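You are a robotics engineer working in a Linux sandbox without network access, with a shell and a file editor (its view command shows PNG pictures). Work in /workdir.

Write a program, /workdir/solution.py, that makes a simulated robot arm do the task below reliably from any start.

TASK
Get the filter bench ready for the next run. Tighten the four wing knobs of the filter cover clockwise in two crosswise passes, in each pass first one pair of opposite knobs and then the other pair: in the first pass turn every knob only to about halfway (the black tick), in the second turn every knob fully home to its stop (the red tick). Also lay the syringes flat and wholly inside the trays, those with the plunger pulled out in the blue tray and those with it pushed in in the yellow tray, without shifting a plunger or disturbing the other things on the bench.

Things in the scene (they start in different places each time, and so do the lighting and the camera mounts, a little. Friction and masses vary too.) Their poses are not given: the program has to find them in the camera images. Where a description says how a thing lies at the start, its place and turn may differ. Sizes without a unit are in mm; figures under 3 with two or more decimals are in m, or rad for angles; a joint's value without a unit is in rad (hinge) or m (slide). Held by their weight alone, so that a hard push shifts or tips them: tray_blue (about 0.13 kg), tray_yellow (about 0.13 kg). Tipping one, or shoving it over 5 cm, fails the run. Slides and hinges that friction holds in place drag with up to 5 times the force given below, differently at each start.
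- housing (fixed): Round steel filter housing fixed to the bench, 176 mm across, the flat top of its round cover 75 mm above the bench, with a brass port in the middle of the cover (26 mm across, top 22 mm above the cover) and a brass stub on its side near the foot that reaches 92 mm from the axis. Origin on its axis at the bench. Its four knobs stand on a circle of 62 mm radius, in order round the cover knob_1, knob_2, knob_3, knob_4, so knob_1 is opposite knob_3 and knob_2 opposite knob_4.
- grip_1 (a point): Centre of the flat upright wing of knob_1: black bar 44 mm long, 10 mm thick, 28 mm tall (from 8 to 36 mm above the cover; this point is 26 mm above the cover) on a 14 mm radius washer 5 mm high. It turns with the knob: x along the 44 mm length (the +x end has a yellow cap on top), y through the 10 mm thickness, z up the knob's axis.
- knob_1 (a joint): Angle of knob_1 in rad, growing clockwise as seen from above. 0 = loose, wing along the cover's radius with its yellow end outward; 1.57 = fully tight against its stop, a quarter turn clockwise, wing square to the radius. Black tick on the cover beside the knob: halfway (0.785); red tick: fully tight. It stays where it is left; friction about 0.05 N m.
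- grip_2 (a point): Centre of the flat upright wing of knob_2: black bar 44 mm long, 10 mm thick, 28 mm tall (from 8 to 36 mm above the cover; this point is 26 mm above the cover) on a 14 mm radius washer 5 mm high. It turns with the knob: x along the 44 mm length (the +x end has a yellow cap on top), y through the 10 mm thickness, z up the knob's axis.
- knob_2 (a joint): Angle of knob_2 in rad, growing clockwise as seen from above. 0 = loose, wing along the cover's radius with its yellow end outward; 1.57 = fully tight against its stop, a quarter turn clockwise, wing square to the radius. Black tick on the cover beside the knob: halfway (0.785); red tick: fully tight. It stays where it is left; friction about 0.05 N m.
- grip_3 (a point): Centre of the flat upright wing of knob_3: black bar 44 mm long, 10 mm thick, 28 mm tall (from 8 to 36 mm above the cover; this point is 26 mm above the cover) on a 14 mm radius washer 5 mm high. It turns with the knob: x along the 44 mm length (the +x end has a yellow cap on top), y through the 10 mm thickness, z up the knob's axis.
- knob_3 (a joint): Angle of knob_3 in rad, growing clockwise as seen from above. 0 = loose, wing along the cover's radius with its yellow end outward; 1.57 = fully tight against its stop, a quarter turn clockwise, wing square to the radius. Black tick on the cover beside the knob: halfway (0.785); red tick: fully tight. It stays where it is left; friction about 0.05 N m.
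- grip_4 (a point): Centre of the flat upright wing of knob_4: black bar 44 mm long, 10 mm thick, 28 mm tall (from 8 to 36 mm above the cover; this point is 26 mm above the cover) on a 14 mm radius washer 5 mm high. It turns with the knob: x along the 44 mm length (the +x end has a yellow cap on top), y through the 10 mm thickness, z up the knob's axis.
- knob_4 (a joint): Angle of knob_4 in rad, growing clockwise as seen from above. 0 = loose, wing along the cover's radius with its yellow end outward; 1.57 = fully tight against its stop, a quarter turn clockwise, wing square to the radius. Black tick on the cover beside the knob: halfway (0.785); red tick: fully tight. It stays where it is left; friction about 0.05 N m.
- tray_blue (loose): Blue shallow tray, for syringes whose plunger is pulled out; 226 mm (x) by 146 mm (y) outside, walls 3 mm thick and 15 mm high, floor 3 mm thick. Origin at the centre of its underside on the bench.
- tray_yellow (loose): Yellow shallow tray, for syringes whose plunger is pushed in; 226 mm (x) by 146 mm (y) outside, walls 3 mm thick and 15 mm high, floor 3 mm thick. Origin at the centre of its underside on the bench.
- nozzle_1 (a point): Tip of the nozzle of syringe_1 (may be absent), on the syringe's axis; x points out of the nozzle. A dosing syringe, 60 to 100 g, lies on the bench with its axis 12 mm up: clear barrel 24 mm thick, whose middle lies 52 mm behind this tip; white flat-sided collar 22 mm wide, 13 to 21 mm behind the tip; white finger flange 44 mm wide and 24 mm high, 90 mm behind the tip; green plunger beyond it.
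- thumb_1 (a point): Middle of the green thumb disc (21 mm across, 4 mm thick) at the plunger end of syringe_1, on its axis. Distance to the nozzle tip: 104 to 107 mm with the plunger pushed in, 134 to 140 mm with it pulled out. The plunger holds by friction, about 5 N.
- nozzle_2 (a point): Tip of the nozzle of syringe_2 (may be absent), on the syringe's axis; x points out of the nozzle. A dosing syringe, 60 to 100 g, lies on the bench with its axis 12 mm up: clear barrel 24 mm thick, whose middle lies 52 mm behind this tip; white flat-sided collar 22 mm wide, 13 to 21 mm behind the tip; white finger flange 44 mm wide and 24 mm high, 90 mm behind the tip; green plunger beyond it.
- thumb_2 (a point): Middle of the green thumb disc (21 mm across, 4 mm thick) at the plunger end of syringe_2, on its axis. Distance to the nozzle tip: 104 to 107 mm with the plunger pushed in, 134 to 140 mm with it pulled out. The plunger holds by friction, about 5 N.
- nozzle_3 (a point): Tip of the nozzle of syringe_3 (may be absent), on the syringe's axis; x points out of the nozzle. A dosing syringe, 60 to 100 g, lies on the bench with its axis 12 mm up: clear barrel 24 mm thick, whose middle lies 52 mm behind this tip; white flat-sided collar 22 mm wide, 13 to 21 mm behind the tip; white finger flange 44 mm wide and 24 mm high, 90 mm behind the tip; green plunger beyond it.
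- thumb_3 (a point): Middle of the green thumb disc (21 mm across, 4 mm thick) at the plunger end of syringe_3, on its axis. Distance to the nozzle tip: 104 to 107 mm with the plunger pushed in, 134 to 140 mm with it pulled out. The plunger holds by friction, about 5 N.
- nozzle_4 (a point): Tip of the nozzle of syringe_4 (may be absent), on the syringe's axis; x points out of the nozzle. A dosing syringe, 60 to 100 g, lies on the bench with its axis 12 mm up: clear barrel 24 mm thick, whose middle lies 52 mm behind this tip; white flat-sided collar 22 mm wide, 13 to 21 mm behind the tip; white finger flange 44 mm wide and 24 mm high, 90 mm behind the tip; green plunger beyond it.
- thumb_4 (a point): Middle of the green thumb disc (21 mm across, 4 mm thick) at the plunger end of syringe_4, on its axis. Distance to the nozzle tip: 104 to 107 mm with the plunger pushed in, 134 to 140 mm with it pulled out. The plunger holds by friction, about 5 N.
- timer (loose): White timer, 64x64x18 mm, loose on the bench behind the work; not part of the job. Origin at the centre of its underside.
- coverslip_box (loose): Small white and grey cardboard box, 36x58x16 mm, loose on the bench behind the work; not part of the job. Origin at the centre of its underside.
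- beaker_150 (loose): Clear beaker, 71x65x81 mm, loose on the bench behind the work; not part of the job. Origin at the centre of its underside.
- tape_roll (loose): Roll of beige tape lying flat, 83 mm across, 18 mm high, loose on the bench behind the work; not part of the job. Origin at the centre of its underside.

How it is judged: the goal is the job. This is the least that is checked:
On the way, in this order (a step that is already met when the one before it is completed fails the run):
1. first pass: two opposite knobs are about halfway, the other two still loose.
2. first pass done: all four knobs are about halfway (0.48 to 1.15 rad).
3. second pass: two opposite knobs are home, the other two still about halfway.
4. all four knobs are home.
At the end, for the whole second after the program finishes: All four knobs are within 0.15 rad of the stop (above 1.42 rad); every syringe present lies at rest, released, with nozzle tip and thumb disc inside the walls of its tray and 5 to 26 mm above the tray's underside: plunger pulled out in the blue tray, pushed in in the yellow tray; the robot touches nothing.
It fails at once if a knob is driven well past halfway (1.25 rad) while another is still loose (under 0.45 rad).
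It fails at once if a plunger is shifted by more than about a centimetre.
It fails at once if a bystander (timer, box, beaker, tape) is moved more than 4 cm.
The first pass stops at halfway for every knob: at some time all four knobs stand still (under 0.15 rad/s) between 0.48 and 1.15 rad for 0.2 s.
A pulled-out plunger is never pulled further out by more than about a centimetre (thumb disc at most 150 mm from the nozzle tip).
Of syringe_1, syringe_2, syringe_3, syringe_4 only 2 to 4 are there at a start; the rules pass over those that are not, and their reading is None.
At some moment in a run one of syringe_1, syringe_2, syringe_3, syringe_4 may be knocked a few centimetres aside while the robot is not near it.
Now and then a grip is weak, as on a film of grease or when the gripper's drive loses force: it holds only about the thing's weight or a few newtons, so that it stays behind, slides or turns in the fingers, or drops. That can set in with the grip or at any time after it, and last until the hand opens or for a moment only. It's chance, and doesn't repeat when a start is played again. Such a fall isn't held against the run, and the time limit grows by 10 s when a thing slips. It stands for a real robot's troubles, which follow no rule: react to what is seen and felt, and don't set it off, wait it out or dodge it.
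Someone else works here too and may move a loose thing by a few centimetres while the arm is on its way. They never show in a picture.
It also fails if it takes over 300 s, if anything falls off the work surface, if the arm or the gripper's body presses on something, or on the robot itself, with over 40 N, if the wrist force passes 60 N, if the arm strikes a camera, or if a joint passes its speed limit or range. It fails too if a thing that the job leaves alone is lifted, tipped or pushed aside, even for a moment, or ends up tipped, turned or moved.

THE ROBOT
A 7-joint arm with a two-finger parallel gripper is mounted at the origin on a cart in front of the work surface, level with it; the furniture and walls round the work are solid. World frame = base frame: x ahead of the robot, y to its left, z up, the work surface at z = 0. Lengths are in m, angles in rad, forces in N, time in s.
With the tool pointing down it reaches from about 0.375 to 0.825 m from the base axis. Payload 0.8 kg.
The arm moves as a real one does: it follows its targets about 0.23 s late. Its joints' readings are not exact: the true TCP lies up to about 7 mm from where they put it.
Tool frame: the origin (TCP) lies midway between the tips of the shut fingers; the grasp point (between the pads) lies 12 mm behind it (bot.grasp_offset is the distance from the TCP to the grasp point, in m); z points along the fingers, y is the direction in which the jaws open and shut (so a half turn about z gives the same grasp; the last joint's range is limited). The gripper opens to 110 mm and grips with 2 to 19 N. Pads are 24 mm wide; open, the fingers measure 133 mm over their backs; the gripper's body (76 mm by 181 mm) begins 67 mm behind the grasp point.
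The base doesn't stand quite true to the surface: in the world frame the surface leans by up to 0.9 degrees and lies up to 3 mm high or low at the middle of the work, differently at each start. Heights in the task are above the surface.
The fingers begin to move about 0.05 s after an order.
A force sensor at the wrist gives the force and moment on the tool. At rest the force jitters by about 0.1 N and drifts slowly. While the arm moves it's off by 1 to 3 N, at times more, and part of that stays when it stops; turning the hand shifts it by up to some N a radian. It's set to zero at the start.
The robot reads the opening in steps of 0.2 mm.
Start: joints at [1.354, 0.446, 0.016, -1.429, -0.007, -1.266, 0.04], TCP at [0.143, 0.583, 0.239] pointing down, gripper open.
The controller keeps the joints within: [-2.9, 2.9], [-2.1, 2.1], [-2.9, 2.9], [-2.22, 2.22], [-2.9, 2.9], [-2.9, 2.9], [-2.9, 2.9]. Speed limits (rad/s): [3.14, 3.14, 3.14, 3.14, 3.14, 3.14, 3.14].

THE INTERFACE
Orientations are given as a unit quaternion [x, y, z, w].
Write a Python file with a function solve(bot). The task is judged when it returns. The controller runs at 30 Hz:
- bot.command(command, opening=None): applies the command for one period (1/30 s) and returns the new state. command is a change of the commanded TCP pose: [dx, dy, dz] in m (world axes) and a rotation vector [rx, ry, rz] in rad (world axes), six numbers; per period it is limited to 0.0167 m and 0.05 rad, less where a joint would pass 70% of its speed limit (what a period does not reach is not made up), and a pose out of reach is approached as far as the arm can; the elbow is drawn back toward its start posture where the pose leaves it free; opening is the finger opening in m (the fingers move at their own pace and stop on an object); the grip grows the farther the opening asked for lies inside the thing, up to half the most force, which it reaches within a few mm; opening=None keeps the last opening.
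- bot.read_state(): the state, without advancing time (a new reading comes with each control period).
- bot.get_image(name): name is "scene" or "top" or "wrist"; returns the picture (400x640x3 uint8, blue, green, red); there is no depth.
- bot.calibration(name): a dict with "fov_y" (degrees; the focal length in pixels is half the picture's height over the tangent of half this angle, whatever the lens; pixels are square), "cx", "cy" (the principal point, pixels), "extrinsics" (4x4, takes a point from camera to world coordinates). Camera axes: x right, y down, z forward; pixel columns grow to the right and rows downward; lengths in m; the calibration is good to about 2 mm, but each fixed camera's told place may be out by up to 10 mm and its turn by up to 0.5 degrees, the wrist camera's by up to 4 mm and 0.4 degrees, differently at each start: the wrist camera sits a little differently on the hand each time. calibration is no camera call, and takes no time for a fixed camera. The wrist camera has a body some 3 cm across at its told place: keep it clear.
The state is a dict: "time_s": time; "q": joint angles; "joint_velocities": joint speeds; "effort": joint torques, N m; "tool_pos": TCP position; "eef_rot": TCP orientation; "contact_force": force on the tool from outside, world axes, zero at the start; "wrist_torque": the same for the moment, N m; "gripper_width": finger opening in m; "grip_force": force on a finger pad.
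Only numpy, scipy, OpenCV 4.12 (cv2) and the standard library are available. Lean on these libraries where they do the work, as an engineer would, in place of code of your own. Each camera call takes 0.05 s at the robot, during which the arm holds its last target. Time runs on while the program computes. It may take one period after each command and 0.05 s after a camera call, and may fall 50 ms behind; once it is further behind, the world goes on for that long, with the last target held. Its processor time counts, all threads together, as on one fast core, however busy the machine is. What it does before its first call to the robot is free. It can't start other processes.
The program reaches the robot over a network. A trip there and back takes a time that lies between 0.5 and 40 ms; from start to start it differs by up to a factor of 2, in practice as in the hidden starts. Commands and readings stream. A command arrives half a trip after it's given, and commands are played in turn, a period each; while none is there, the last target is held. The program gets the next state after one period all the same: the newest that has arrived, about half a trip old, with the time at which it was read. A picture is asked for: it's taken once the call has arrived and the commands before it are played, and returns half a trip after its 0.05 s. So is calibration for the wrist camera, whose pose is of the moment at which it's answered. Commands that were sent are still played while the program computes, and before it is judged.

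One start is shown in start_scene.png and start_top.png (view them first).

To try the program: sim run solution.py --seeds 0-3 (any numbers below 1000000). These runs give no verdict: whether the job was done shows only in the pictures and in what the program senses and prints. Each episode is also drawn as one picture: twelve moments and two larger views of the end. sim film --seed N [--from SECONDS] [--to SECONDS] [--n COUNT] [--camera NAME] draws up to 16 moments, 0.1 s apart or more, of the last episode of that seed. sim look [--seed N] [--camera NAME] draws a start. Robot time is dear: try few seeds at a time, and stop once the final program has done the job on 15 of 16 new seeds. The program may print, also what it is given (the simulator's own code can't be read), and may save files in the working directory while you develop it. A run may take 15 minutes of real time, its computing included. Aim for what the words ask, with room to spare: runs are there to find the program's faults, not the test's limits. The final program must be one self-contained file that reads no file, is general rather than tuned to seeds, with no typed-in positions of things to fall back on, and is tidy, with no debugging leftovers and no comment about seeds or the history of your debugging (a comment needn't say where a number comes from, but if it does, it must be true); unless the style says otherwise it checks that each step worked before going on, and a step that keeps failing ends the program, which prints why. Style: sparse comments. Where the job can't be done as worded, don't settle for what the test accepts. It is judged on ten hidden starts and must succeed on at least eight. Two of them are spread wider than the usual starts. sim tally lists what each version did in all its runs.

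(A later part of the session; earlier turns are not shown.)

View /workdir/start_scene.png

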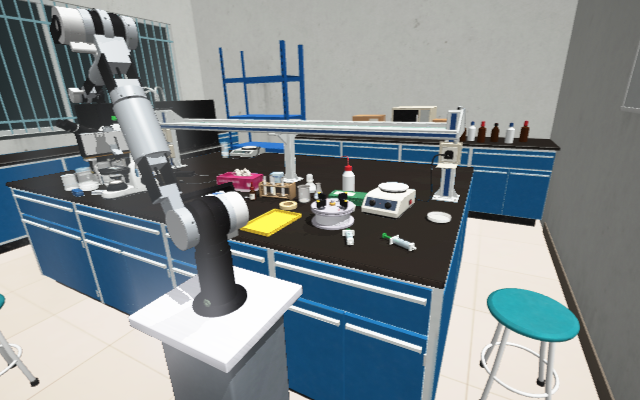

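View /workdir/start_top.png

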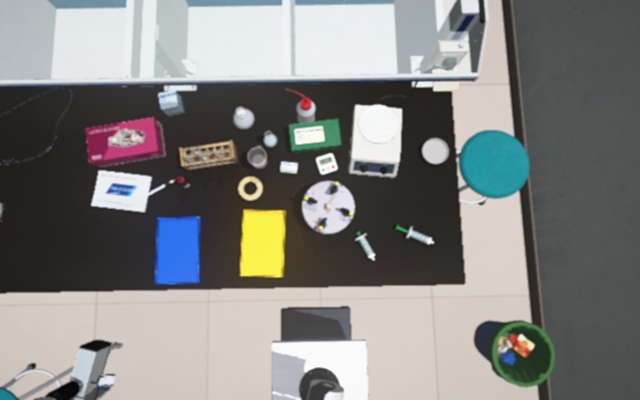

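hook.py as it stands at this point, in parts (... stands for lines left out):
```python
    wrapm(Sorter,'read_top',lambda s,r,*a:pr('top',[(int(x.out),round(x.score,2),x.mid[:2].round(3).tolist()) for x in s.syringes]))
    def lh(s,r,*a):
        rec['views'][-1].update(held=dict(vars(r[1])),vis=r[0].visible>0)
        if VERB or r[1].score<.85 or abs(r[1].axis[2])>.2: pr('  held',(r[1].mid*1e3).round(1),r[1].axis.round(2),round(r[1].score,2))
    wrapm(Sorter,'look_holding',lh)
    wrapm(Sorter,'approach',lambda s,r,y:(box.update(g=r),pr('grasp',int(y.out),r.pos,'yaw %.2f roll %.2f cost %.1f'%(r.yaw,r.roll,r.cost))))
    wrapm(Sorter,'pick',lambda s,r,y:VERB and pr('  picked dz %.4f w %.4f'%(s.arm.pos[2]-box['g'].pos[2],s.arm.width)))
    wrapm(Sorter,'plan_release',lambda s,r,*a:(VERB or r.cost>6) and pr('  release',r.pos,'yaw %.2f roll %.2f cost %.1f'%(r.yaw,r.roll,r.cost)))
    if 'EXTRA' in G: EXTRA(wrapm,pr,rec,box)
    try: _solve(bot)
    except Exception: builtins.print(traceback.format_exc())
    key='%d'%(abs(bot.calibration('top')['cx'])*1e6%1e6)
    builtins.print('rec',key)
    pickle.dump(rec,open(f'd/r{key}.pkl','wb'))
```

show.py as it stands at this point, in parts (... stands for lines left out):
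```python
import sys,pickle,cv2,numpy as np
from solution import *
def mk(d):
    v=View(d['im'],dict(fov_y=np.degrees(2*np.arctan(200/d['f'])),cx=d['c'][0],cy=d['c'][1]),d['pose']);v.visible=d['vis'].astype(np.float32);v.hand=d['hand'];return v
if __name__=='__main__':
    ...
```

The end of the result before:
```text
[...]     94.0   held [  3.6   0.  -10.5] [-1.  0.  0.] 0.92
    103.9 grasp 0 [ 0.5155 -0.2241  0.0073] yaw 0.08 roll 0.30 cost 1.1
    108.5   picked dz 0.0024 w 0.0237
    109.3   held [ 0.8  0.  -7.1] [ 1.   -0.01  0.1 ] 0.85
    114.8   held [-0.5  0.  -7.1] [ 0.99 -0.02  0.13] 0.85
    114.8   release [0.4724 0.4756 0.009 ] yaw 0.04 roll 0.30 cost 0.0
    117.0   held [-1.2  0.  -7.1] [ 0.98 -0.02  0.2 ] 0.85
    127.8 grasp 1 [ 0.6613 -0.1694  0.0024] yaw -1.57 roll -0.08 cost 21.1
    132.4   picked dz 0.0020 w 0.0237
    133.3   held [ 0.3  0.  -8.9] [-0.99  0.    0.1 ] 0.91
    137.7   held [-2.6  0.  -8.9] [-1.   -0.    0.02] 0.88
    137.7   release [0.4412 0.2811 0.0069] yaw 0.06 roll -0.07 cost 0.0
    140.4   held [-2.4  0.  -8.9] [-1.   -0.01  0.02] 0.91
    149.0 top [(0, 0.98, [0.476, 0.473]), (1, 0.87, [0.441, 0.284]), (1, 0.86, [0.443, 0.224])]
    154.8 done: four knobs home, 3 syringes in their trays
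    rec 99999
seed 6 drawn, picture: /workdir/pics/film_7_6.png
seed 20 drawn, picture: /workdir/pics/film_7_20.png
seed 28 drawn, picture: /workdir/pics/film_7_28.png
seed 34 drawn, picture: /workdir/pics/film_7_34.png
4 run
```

```bash
cd /workdir; sim film --seed 20 --from 100 --to 110 --n 9 --camera wrist; python3 show.py 99999 100 160
```

View /workdir/m.png

```text
picture: /workdir/pics/part_0_20.png
Traceback (most recent call last):
  File "/workdir/show.py", line 6, in <module>
    r=pickle.load(open(f'd/r{sys.argv[1]}.pkl','rb'));t0,t1=map(float,sys.argv[2:4]);ims=[]
_pickle.UnpicklingError: pickle data was truncated
```

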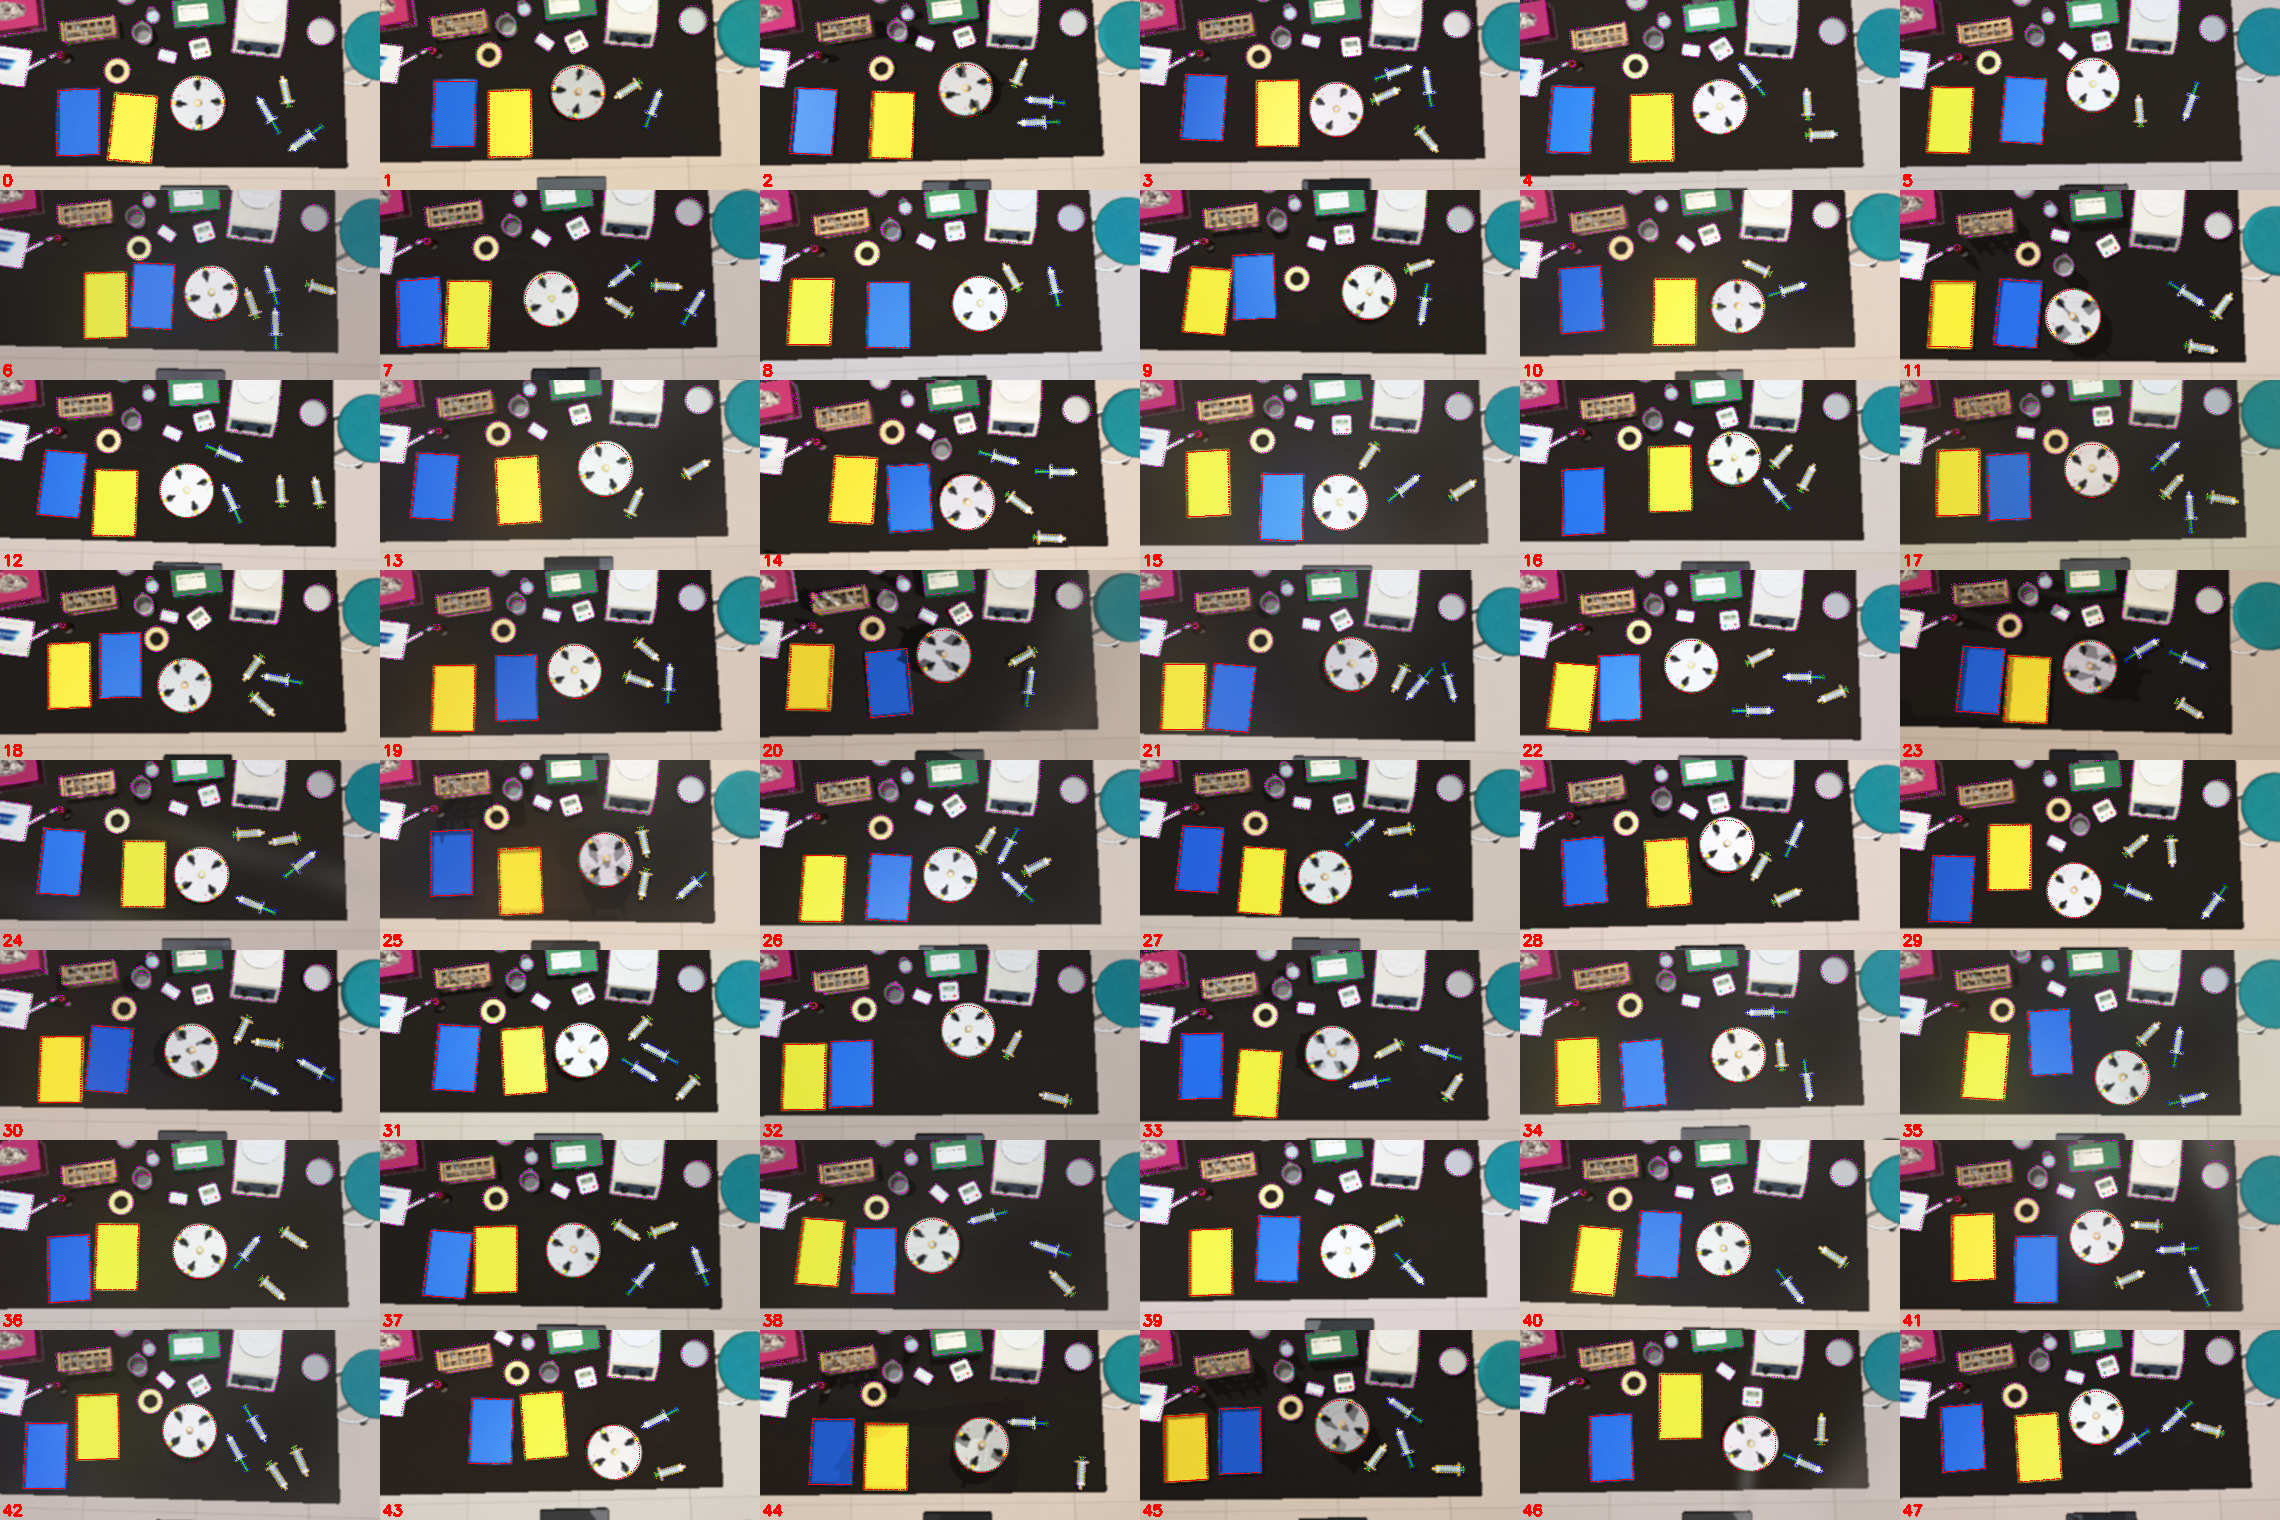

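View /workdir/pics/part_0_20.png

```bash
cd /workdir; ls -la d; python3 - <<'E'
import pickletools,numpy as np,cv2
ims=[]
try:
    for op,arg,pos in pickletools.genops(open('d/r99999.pkl','rb')):
        if isinstance(arg,(bytes,bytearray)) and len(arg)==768000: ims.append(np.frombuffer(arg,np.uint8).reshape(400,640,3))
except Exception as e: print(e)
print(len(ims));cv2.imwrite('m.png',np.vstack([np.hstack(ims[k:k+3]) for k in (9,17,20)]))
E
```

View /workdir/m.png

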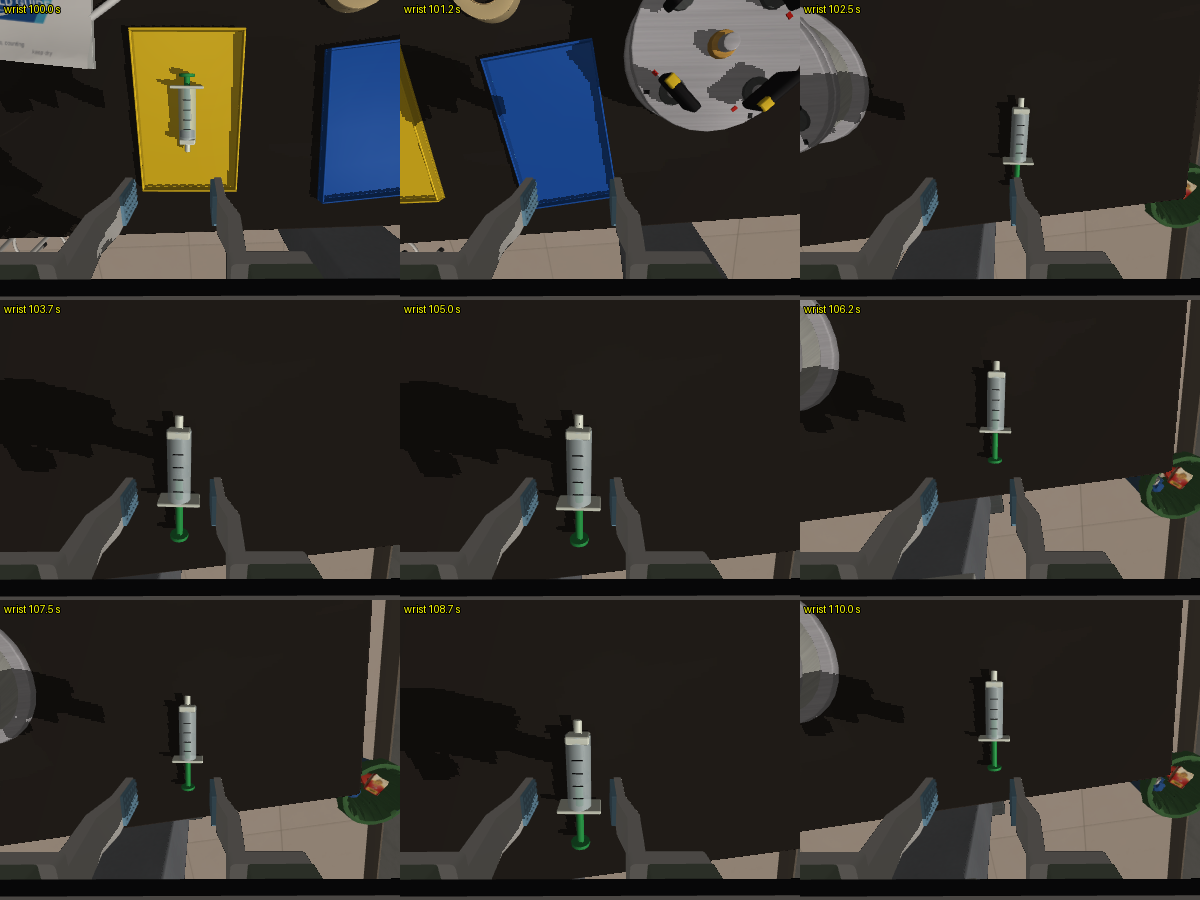

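```text
total 80756
drwxr-xr-x 2 agent agent     4096 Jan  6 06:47 .
drwxr-xr-x 4 agent agent     4096 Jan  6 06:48 ..
-rw-r--r-- 1 agent agent 11225066 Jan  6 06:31 ex1.pkl
-rw-r--r-- 1 agent agent  4348984 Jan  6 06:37 ex2.pkl
-rw-r--r-- 1 agent agent 67108864 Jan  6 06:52 r99999.pkl
expected 768000 bytes in a bytes4, but only 501459 remain
65
```

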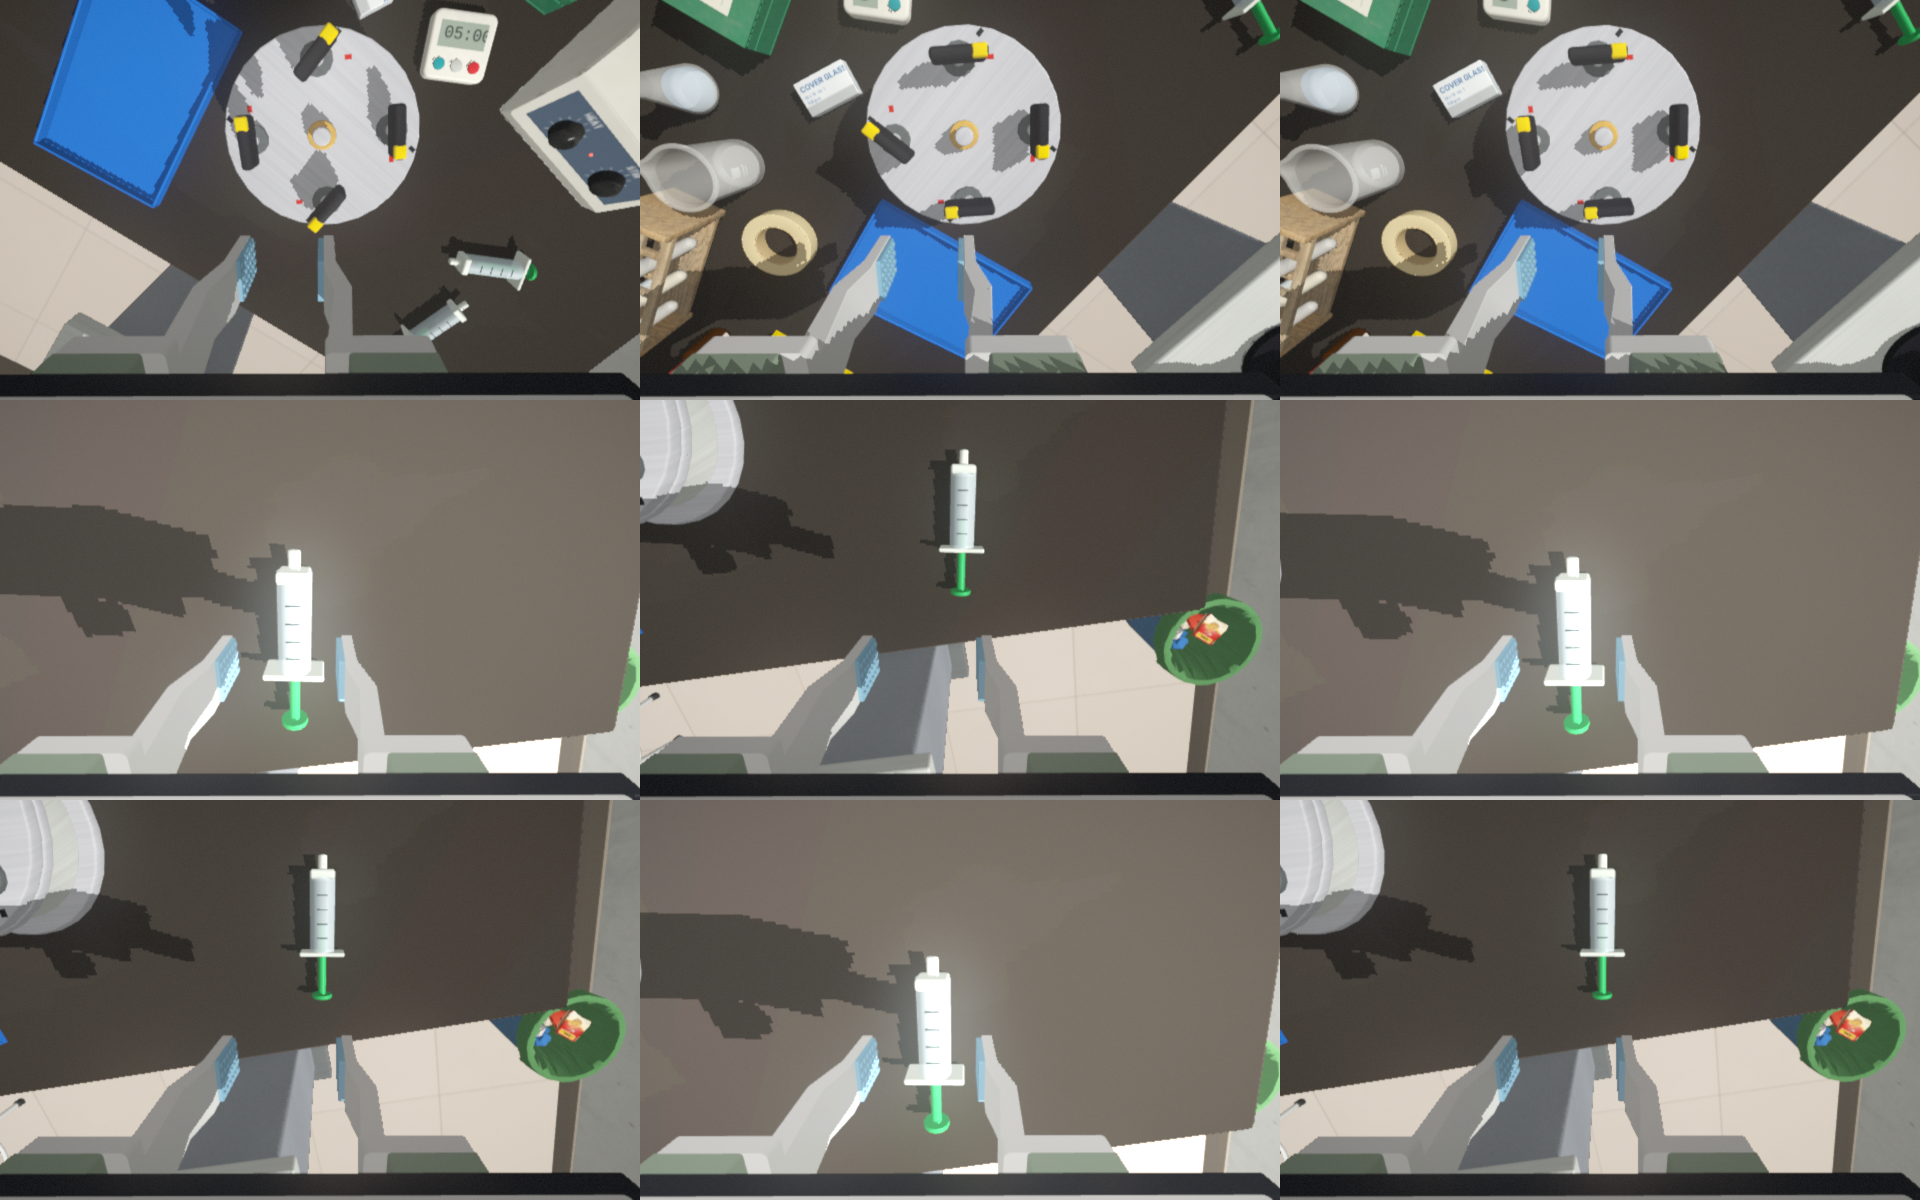

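```bash
cd /workdir; python3 - <<'E'
import pickletools,numpy as np,cv2
ims=[]
try:
    for op,arg,pos in pickletools.genops(open('d/r99999.pkl','rb')):
        if isinstance(arg,(bytes,bytearray)) and len(arg)==768000: ims.append(np.frombuffer(arg,np.uint8).reshape(400,640,3))
except Exception as e: pass
cv2.imwrite('d/glare.png',ims[17])
from ed import *
rep("self.white = ((1.5 * low - 0.5 * high - 45) / 90).clip(0, 1)","self.white = (1.5 * low - 0.5 * high).clip(30)")
rep('''    match = cv2.filter2D(view.sample(view.white, points), -1, inside / inside.sum() - outside / outside.sum())
''','''    light = ((view.sample(view.white, points) - 45) / 90).clip(0, 1)
    match = cv2.filter2D(light, -1, inside / inside.sum() - outside / outside.sum())
''')
rep('''    seen = np.where(colour, view.sample(view.green, points), view.sample(view.white, points))
    visible = view.sample(view.visible, points)
''','''    visible, white = view.sample(view.visible, points), view.sample(view.white, points)
    shares = [(visible + 1e-3) * weight * (colour == 0) * (present == side) for side in (0, 1)]
    ground, body = ((white * share).sum(1, keepdims=True) / share.sum(1, keepdims=True) for share in shares)
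    white = (((white - ground) / (body - ground).clip(55) - 0.12) / 0.7).clip(0, 1)
    seen = np.where(colour, view.sample(view.green, points), white)
''')
rep("(present == side) for side in (0, 1)","(present == on) for on in (0, 1)")
rep('''    """Points that fill whatever stands on the bench apart from the known outlines."""''','''    """Points round the bench's edge and round whatever stands on it apart from the known outlines."""''')
rep('''    columns = [np.empty((0, 3))]
''','''    rim = cv2.findContours(bench, cv2.RETR_EXTERNAL, cv2.CHAIN_APPROX_NONE)[0][0]
    columns = [points[rim[::3, 0, 1], rim[::3, 0, 0]]]
''')
rep("    score: float = 0.0\n","    score: float = 0.0\n    tries: int = 0\n")
rep("JAW_KNOB, JAW_BARREL, JAW_LOOK = 0.036, 0.034, 0.056","JAW_KNOB, JAW_BARREL, JAW_FLANGE, JAW_LOOK = 0.036, 0.034, 0.022, 0.056")
rep('''        return np.array([[[-0.038, -0.012, -0.012], [BARREL_MID, 0.012, 0.012]],
                         [[-0.041, -0.022, -0.012], [-0.035, 0.022, 0.012]],
                         [[BARREL_MID - LENGTH[self.out] - 0.002, -0.0105, -0.0105], [-0.038, 0.0105, 0.0105]]])
''','''        end = LENGTH[self.out]
        parts = [(0, 0.013, 0.004), (0.013, 0.09, BARREL_R), (0.088, 0.092, 0.022), (0.09, end, 0.005),
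                 (end - 0.005, end + 0.002, 0.0105)]
        return np.array([[[BARREL_MID - back, -half, -min(half, BARREL_R)], [BARREL_MID - front, half, min(half, BARREL_R)]]
                         for front, back, half in parts])

    def room(self, points):
        """Clearance to the points, seen from above."""
        return clearance(Rotation.from_euler("z", -bearing(self.axis)).apply(points - self.mid) * [1, 1, 0], self.boxes())
''')
rep('"""Barrel, flange and plunger in','"""The parts in')
between('''@dataclass
class Grasp:''','''def shortfall''','''@dataclass
class Grasp:
    pos: np.ndarray
    yaw: float
    roll: float
    cost: float

    @property
    def rot(self):
        return hand_rotation(self.yaw, self.roll)

    def backed_off(self, distance):
        return self.pos - self.rot.apply([0, 0, distance])


''')
between('''    def is_sorted''','''    def update''','''    def is_sorted(self, syringe):
        tray = self.trays[syringe.out]
        return (tray.margin(syringe.along([0, LENGTH[syringe.out]])) > 0 and tray.margin(syringe.outline()) > -0.002
                and all(other.room(syringe.surface()) > -0.003 for other in self.syringes if other is not syringe))

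    def waiting(self):
        return [s for s in self.syringes if not self.is_sorted(s)]

''')
between('''    def obstacles''','''    def gripping''','''    def obstacles(self, near, skip=None):
        things = [*self.trays.values(), *(s for s in self.syringes if s is not skip)]
        groups = self.housing.surface(), np.vstack([thing.surface() for thing in things]), self.clutter
        return [points[np.hypot(*(points - near).T[:2]) < 0.2] for points in groups]

    @staticmethod
    def crowding(obstacles, pos, rot, opening=JAW_BARREL):
        """Penalty for a hand pose that comes close to things; the clutter's height is only a guess."""
        housing, loose, clutter = ((points - pos) @ rot.as_matrix() for points in obstacles)
        fingers = finger_boxes(opening)
        return (3 * shortfall(clearance(housing, BODY_BOX), 0.011) + shortfall(clearance(loose, BODY_BOX), 0.01)
                + 3 * shortfall(clearance(np.vstack([housing, loose]), fingers), 0.005)
                + 0.3 * shortfall(clearance(clutter, np.vstack([BODY_BOX, fingers])), 0.008))

    def plan_grasp(self, syringe, obstacles=None, ceiling=np.inf):
        """The best grip on the barrel, leaning the hand about the barrel's axis where it needs room."""
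        obstacles = obstacles or self.obstacles(syringe.mid, syringe)
        base = bearing(syringe.mid)
        yaw = min(self.arm.wrist_yaws(syringe.mid, bearing(syringe.axis), np.pi),
                  key=lambda y: abs(y - self.arm.yaw) + 1.5 * abs(y - base))
        options = grid(np.linspace(-0.45, 0.45, 13), np.linspace(-0.018, 0.018, 7), [-0.003, 0, 0.003])
        costs = 0.5 * ((options / [0.2, 0.008, 0.002]) ** 2).sum(1)
        best = Grasp(syringe.mid, yaw, 0.0, ceiling)
        for cost, (roll, shift, aside) in zip(np.sort(costs), options[costs.argsort()]):
            if cost > best.cost:
                break
            rot = hand_rotation(yaw, roll)
            depth = (BARREL_R - (JAW_BARREL / 2 + 0.005) * abs(np.sin(roll))) / np.cos(roll)
            pos = at_height(syringe.along(BARREL_MID + shift), self.bench_z + BARREL_R) + rot.apply([0, aside, depth])
            cost += self.crowding(obstacles, pos, rot)
            cost += sum(8 for spot, lean in self.blocked if gap(spot, pos) < 0.009 and abs(lean - roll) < 0.1)
            if cost < best.cost:
                best = Grasp(pos, yaw, roll, cost)
        return best

    def plan_pinch(self, syringe):
        """The best pinch on a wing of the flange, with the jaws along the syringe."""
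        obstacles, options = self.obstacles(syringe.mid, syringe), []
        for inward in bearing(syringe.axis) + np.array([1, -1]) * np.pi / 2:
            pos = at_height(syringe.along(0.09) - 0.0275 * heading(inward), self.bench_z)
            for yaw in self.arm.wrist_yaws(pos, inward, np.pi):
                cost = self.crowding(obstacles, pos, hand_rotation(yaw), JAW_FLANGE) + abs(wrap(yaw - inward)) / 2
                options.append(Grasp(pos, yaw, 0.0, cost + 0.1 * abs(yaw - self.arm.yaw)))
        return min(options, key=lambda grasp: grasp.cost)

    def plan_drag(self, syringe, ceiling):
        """A shift along the bench that makes room for the hand at less than the given cost, or None."""
        obstacles, pinch = self.obstacles(syringe.mid, syringe), self.plan_pinch(syringe)
        low = np.vstack(obstacles)
        low = low[low[:, 2] < self.bench_z + 0.04]
        needed = min(syringe.room(low) - 0.001, 0.006)
        best = None
        for distance, turn in product((0.03, 0.05), np.arange(8) * np.pi / 4):
            shift = distance * heading(bearing(syringe.axis) + turn)
            if min(syringe.room(low - share * shift) for share in (0.25, 0.5, 0.75, 1)) < needed:
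                continue
            cost = pinch.cost + 30 * distance + self.crowding(obstacles, pinch.pos + shift, pinch.rot, JAW_FLANGE)
            shifted = Syringe(syringe.mid + shift, syringe.axis, syringe.out)
            cost += self.plan_grasp(shifted, obstacles, min(ceiling - cost, 4)).cost
            if cost < ceiling:
                best, ceiling = shift, cost
        return best

    def standoff(self, grasp, skip=None):
        """How far back from the grasp the hand is surely clear of everything."""
        points = (np.vstack(self.obstacles(grasp.pos, skip)) - grasp.pos) @ grasp.rot.as_matrix()
        return next((d for d in (0.036, 0.055, 0.075) if clearance(points + d * UP, BODY_BOX) > 0.004), 0.1)

    def approach(self, syringe, plan):
        """Hover over the syringe until a fresh picture agrees with the planned grasp."""
        arm = self.arm
        arm.opening = JAW_LOOK
        grasp, safe_z, unseen = plan(syringe), self.safe_z, False
        for _ in range(4):
            hover = grasp.backed_off(self.standoff(grasp, syringe) + 0.019)
            if not arm.travel(hover, grasp.yaw, grasp.roll, safe_z):
                raise Retry("the syringe is out of reach")
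            if syringe not in self.update(arm.look()):
                if unseen:
                    return grasp
                if syringe not in self.inspect(syringe.mid, arm.yaw):
                    self.syringes.remove(syringe)
                    raise Retry("the syringe is no longer where it was")
                arm.opening = JAW_LOOK
                grasp, safe_z, unseen = plan(syringe), self.safe_z, True
                continue
            planned, grasp = grasp, plan(syringe)
            change = gap(grasp.pos, planned.pos) + 0.08 * (abs(grasp.yaw - planned.yaw) + abs(grasp.roll - planned.roll))
            if change < 0.016:
                return grasp
            safe_z = 0.0 if change < 0.035 else self.safe_z
        raise Retry("the syringe does not hold still in the pictures")

    def take_hold(self, syringe, plan, opening):
        """Lower the open fingers until they feel the bench, and close them."""
        arm = self.arm
        grasp = self.approach(syringe, plan)
        arm.opening = opening
        arm.move(grasp.backed_off(self.standoff(grasp, syringe)), grasp.yaw, grasp.roll)
        if not (arm.feel(grasp.backed_off(0.012), 0.025) or arm.feel(grasp.backed_off(-0.016), 0.012)):
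            raise Retry("the fingers did not find the bench")
        if arm.pos[2] > grasp.pos[2] + 0.012:
            self.blocked.append((grasp.pos, grasp.roll))
            if arm.pos[2] > max(grasp.pos[2] + 0.012, syringe.mid[2] - 0.002):
                raise Retry("the hand came down on something")
        arm.glide(arm.pos + 0.001 * UP)
        arm.set_jaws(0.0)
        return grasp

    def drag(self, syringe, shift):
        """Slide a syringe that the hand has no room to grip, by its flange."""
        arm = self.arm
        self.take_hold(syringe, self.plan_pinch, JAW_FLANGE)
        if not 0.0015 < arm.width < 0.008:
            raise Retry(f"the jaws closed to {arm.width * 1000:.0f} mm, not on the flange")
        arm.move(arm.pos + shift + 0.002 * UP, speed=0.04)
        syringe.mid = syringe.mid + shift
        self.let_go()

    def pick(self, syringe):
        """Returns the syringe in hand coordinates."""
        grasp = self.take_hold(syringe, self.plan_grasp, JAW_BARREL)
        if not self.gripping():
            self.blocked.append((grasp.pos, grasp.roll))
            raise Retry(f"the jaws closed to {self.arm.width * 1000:.0f} mm, not on the barrel")
        x, _, z = grasp.rot.inv().apply(at_height(syringe.mid, self.bench_z + BARREL_R) - grasp.pos)
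        direction = np.sign(syringe.axis @ heading(grasp.yaw))
        return Syringe(np.array([x, 0, z + 0.0015]), np.array([direction, 0, 0]), syringe.out)

''')
rep("        self.read_top(top)\n","        self.blocked = []\n        self.read_top(top)\n")
rep("to_come = sum(s.out == held.out and not self.is_sorted(s) for s in self.syringes)","to_come = sum(s.out == held.out for s in self.waiting())")
rep('''            beside = Rotation.from_euler("z", -yaw - bearing(flat.axis)).apply(others - mid) * [1, 1, 0]
            cost += 3 * shortfall(clearance(beside, flat.boxes()), 0.01)
''','''            cost += 3 * shortfall(Syringe(mid, rot.apply(flat.axis), held.out).room(others), 0.012)
''')
between('''    def carry''','''def solve''','''    def carry(self, held):
        arm = self.arm
        grasp_roll = arm.roll
        arm.move(arm.pos + 0.03 * UP, speed=0.12)
        _, held = self.look_holding(held)
        tray = self.trays[held.out]
        safe_z = self.safe_z + max(0.0, held.droop() - 0.025)
        arm.travel(into_reach(at_height(tray.world([0, 0.07, 0]), safe_z)), tray.yaw, 0.0, safe_z)
        view, held = self.look_holding(held)
        self.update(view)
        for _ in range(3):
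            release, planned_for = self.plan_release(held, grasp_roll), self.trays[held.out]
            height = max(self.standoff(release), held.droop() + 0.03) + 0.009
            arm.travel(release.pos + height * UP, release.yaw, release.roll, safe_z)
            view, now = self.look_holding(held)
            self.update(view)
            steady = abs(now.mid[0] - held.mid[0]) < 0.008 and abs(now.droop() - held.droop()) < 0.025
            held = now
            if steady and gap(planned_for.centre, self.trays[held.out].centre) < 0.008:
                break
        if not (arm.feel(release.pos + 0.014 * UP, 0.03, 3.0) or arm.feel(release.pos - 0.016 * UP, 0.012, 3.0)):
            raise Retry("the tray's floor was not felt")
        arm.watch = None
        pos, rot = arm.measured()
        self.syringes.append(held.moved(rot, pos))
        self.let_go()

    def let_go(self):
        arm = self.arm
        arm.set_jaws(max(arm.width + 0.008, 0.016))
        arm.glide(arm.pos - arm.rot.apply([0, 0, 0.03]), speed=0.1)

    def inspect(self, point, yaw):
        arm = self.arm
        arm.glide(at_height(arm.pos, max(arm.pos[2], self.safe_z)))
        arm.opening = 0.11
        arm.move(arm.camera_over(point, self.safe_z, yaw, (-0.045, 0)), yaw, 0.0)
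        return self.update(arm.look())

    def inspect_tray(self, out):
        seen = self.inspect(self.trays[out].centre, self.trays[out].yaw)
        self.syringes = [s for s in self.syringes if s in seen or self.trays[out].margin(s.mid) < 0]

    def transfer(self, syringe):
        arm = self.arm
        syringe.tries += 1
        carrying = False
        try:
            cost = self.plan_grasp(syringe).cost
            if cost > 8:
                self.approach_to_look(syringe)
                shift = self.plan_drag(syringe, self.plan_grasp(syringe).cost - 3)
                if shift is not None:
                    self.drag(syringe, shift)
            held = self.pick(syringe)
            self.syringes.remove(syringe)
            arm.watch, carrying = self.check_grip, True
            self.carry(held)
            self.inspect_tray(held.out)
        except Retry as trouble:
            print(trouble)
            arm.watch = None
            lost_at = arm.measured()[0]
            arm.settle()
            self.let_go()
            if carrying:
                self.inspect(lost_at, arm.yaw)

    def recount(self):
        """Look over the whole bench with the arm out of the way, then closely where that view is poor."""
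        arm = self.arm
        arm.travel(arm.park, bearing(arm.park), 0.0, self.safe_z)
        self.read_top(arm.look_from_top())
        for out in sorted(self.trays, key=lambda out: gap(self.trays[out].centre, arm.pos)):
            self.inspect_tray(out)
        for turn in np.radians([90, 180, 270, 0]):
            if len(self.syringes) < self.count:
                self.inspect(self.housing.centre + 0.13 * heading(turn), 0.0)

    def sort(self):
        most_sorted = setbacks = 0
        while True:
            if not self.waiting():
                self.recount()
                if not self.waiting() and len(self.syringes) >= self.count:
                    return
            if self.waiting():
                self.transfer(min(self.waiting(), key=lambda s: self.plan_grasp(s).cost + 20 * s.tries))
            done = len(self.syringes) - len(self.waiting())
            setbacks = 0 if done > most_sorted else setbacks + (1 if self.waiting() else 2)
            most_sorted = max(most_sorted, done)
            if done < self.count and (setbacks > 5 or self.arm.state["time_s"] > TIME_BUDGET):
                raise Failure(f"only {done} of {self.count} syringes are sorted and "
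                              + ("the rest keep failing" if self.waiting() else "the rest cannot be found"))


''')
rep('''            cost = self.plan_grasp(syringe).cost
            if cost > 8:
                self.approach_to_look(syringe)
                shift = self.plan_drag(syringe, self.plan_grasp(syringe).cost - 3)
                if shift is not None:
                    self.drag(syringe, shift)
            held = self.pick(syringe)
''','''            grasp = self.approach(syringe, self.plan_grasp)
            shift = self.plan_drag(syringe, grasp.cost - 3) if grasp.cost > 7 else None
            if shift is not None:
                self.drag(syringe, shift)
                grasp = self.approach(syringe, self.plan_grasp)
            held = self.pick(syringe, grasp)
''')
rep('''    def take_hold(self, syringe, plan, opening):''','''    def take_hold(self, syringe, grasp, opening):''')
rep('''        grasp = self.approach(syringe, plan)
''','')
rep('''        arm.set_jaws(0.0)
        return grasp
''','''        arm.set_jaws(0.0)
''')
rep("self.take_hold(syringe, self.plan_pinch, JAW_FLANGE)","self.take_hold(syringe, self.approach(syringe, self.plan_pinch), JAW_FLANGE)")
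rep("def pick(self, syringe):","def pick(self, syringe, grasp):")
rep("grasp = self.take_hold(syringe, self.plan_grasp, JAW_BARREL)","self.take_hold(syringe, grasp, JAW_BARREL)")
rep('''    def frame(self):''','''    def droop(self):
        return abs(self.axis[2]) * (LENGTH[self.out] - BARREL_MID)

    def frame(self):''')
rep("TIME_BUDGET = 285.0","TIME_BUDGET = 270.0")
rep('''            self.bring(knob, goal)
''','''            self.bring(knob, goal)

    def confirm(self):
        """Look once more, and tighten any knob that has been knocked back."""
        self.observe(bearing(self.housing.centre))
        for knob in (0, 2, 1, 3):
            if self.housing.angles[knob] < HOME - 0.07:
                self.bring(knob, HOME)
''')
rep("        sorter.sort()\n","        sorter.sort()\n        knobs.confirm()\n")
save()
E
python3 - <<'E'
s=open('/workdir/hook.py').read()
s=s.replace("lambda s,r,y:(box","lambda s,r,y,*a:(box").replace("lambda s,r,y:VERB","lambda s,r,y,*a:VERB")
s=s.replace("key='%d'%(abs(bot.calibration('top')['cx'])*1e6%1e6)","key='%d'%(abs(bot.calibration('top')['extrinsics'][0][3])*1e8%1e5)\n    for d in rec['views']: d['im']=cv2.imencode('.png',d['im'])[1];d['vis']=cv2.imencode('.png',d['vis'].astype(np.uint8))[1]")
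s=s.replace("    if 'EXTRA'","    wrapm(Sorter,'plan_drag',lambda s,r,*a:pr('  drag',r))\n    if 'EXTRA'")
s=s.replace("r[1].score<.85 or abs(r[1].axis[2])>.2","r[1].score<.8 or abs(r[1].axis[2])>.25")
open('/workdir/hook.py','w').write(s)
s=open('/workdir/show.py').read()
s=s.replace("def mk(d):","def load(k):\n    r=pickle.load(open(f'd/r{k}.pkl','rb'))\n    for d in r['views']: d['im']=cv2.imdecode(d['im'],1);d['vis']=cv2.imdecode(d['vis'],0)>0\n    return r\ndef mk(d):").replace("r=pickle.load(open(f'd/r{sys.argv[1]}.pkl','rb'))","r=load(sys.argv[1])")
open('/workdir/show.py','w').write(s)
E
rm d/r99999.pkl; python3 t_top.py | awk '{print}' | grep -o '(0\.[0-9]*), (0.0' | sort | uniq -c
cat > x_drop.py <<'E'
def EXTRA(wrapm,pr,rec,box):
    # fault injection: open the jaws over the housing on the first carry
    n=[0];cg=Sorter.check_grip
    def check(s):
        y=s.arm.measured()[0][1]
        if n[0]<1 and s.arm.pos[2]>.14 and y>s.housing.centre[1]-.06: s.arm.opening=.034;n[0]+=1;pr('INJECT')
        cg(s)
    Sorter.check_grip=check
E
V=1 ./go.sh 20; X=x_drop.py ./go.sh 36
```

```text
      2 (0.7), (0.0
      1 (0.75), (0.0
      1 (0.76), (0.0
      1 (0.77), (0.0
      1 (0.78), (0.0
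      1 (0.95), (0.0
     11 (0.98), (0.0
    114 (0.99), (0.0
seed 20: ran (145.94 s, 0.4 s of it while the program computed)
  peaks (forces smoothed over 0.04 s; joint_speed as a share of its limit): {'wrist_N': 9.41, 'joint_speed': 0.43}; upsets: ['syringe_1 was moved 26 mm at 30.4 s']
  printed:
    10.6 cal [-0.0004 -0.001  -0.0003  0.0027 -0.001  -0.0006] [0.5953 0.0264 0.0798] [0.1211 0.0665 0.1711 0.0993]
    18.6 knob 0: 0.77 rad, wanted 0.79
    25.6 knob 2: 0.78 rad, wanted 0.79
    35.0 knob 1: 0.78 rad, wanted 0.79
    42.6 knob 3: 0.83 rad, wanted 0.79
    52.4 knob 0: 1.60 rad, wanted 1.57
    60.7 knob 2: 1.57 rad, wanted 1.57
    69.5 knob 1: 1.58 rad, wanted 1.57
    77.4 knob 3: 1.66 rad, wanted 1.57
    77.4 cal [-0.0006 -0.0011 -0.0003  0.0026 -0.0003  0.0003] [0.5954 0.0264 0.0801] [1.6133 1.5466 1.5804 1.6578]
    77.4 top [(0, 0.98, [0.588, -0.249]), (1, 0.98, [0.503, -0.275])]
    81.1 grasp 0 [ 0.5867 -0.248   0.0051] yaw -1.06 roll -0.00 cost 0.0
    84.6   picked dz 0.0037 w 0.0237
    85.2 the syringe slipped out of the fingers
    91.1 grasp 1 [ 0.4833 -0.2581  0.0051] yaw -0.18 roll -0.00 cost 0.0
    95.4   picked dz 0.0022 w 0.0237
    96.3   held [ -2.3   0.  -10.5] [ 1.   -0.03  0.06] 0.84
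    100.9   held [ -2.3   0.  -10.5] [ 1.   -0.03  0.06] 0.84
    100.9   release [0.5294 0.2198 0.0096] yaw 0.08 roll -0.00 cost 0.0
    103.1   held [ -2.5   0.  -10.5] [ 1.   -0.04  0.01] 0.85
    113.3 grasp 0 [ 0.58   -0.244   0.0051] yaw -1.02 roll -0.00 cost 0.0
    117.7   picked dz 0.0035 w 0.0237
    118.6   held [  0.5   0.  -10.5] [-1.    0.   -0.07] 0.92
    124.2   held [  0.5   0.  -10.5] [-1.    0.   -0.07] 0.91
    124.2   release [0.5303 0.4889 0.0096] yaw -0.03 roll -0.00 cost 0.0
    126.7   held [ -2.5   0.  -10.5] [-1.    0.    0.01] 0.88
    135.4 top [(0, 0.97, [0.533, 0.486]), (1, 0.96, [0.531, 0.216])]
    143.1 done: four knobs home, 2 syringes in their trays
    rec 21131
seed 20 drawn, picture: /workdir/pics/film_8_20.png
1 run
seed 36: ran (190.63 s, 1.51 s of it while the program computed)
  peaks (forces smoothed over 0.04 s; joint_speed as a share of its limit): {'wrist_N': 12.38, 'joint_speed': 0.55}; upsets: ['syringe_3 knocked at 61.2 s']
  printed:
    10.4 cal [-0.0017  0.0002  0.0001  0.0014 -0.0018 -0.0009] [ 0.5236 -0.0002  0.0789] [0.2008 0.0504 0.2111 0.0558]
    19.6 knob 0: 0.84 rad, wanted 0.79
    26.0 knob 2: 0.79 rad, wanted 0.79
    34.6 knob 1: 0.78 rad, wanted 0.79
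    41.9 knob 3: 0.81 rad, wanted 0.79
    50.7 knob 0: 1.62 rad, wanted 1.57
    58.0 knob 2: 1.65 rad, wanted 1.57
    66.8 knob 1: 1.63 rad, wanted 1.57
    75.7 knob 3: 1.60 rad, wanted 1.57
    75.7 cal [-0.0017 -0.0002 -0.      0.0005 -0.0019  0.0004] [ 0.5238 -0.0003  0.0791] [1.6285 1.6354 1.6137 1.596 ]
    75.7 top [(0, 1.0, [0.566, -0.329]), (0, 1.0, [0.394, -0.249]), (1, 1.0, [0.535, -0.174])]
    80.5 grasp 0 [ 0.5672 -0.3561  0.0041] yaw -2.18 roll -0.00 cost 0.0
    87.2 INJECT
    87.3 the syringe slipped out of the fingers
    95.7 grasp 0 [ 0.3965 -0.2493  0.0041] yaw 0.84 roll -0.00 cost 0.0
    116.4 grasp 1 [ 0.5357 -0.1715  0.0058] yaw -0.67 roll 0.08 cost 0.1
    129.6   held [ 1.6  0.  -8.9] [ 0.92 -0.1   0.38] 0.86
    138.1 top [(0, 0.98, [0.51, 0.292]), (1, 0.92, [0.49, 0.453])]
    156.5 top [(0, 0.98, [0.51, 0.292]), (1, 0.92, [0.49, 0.453])]
    174.8 top [(0, 0.98, [0.51, 0.292]), (1, 0.92, [0.49, 0.453])]
    188.5 stopped: only 2 of 3 syringes are sorted and the rest cannot be found
    rec 1137
seed 36 drawn, picture: /workdir/pics/film_9_36.png
1 run
```

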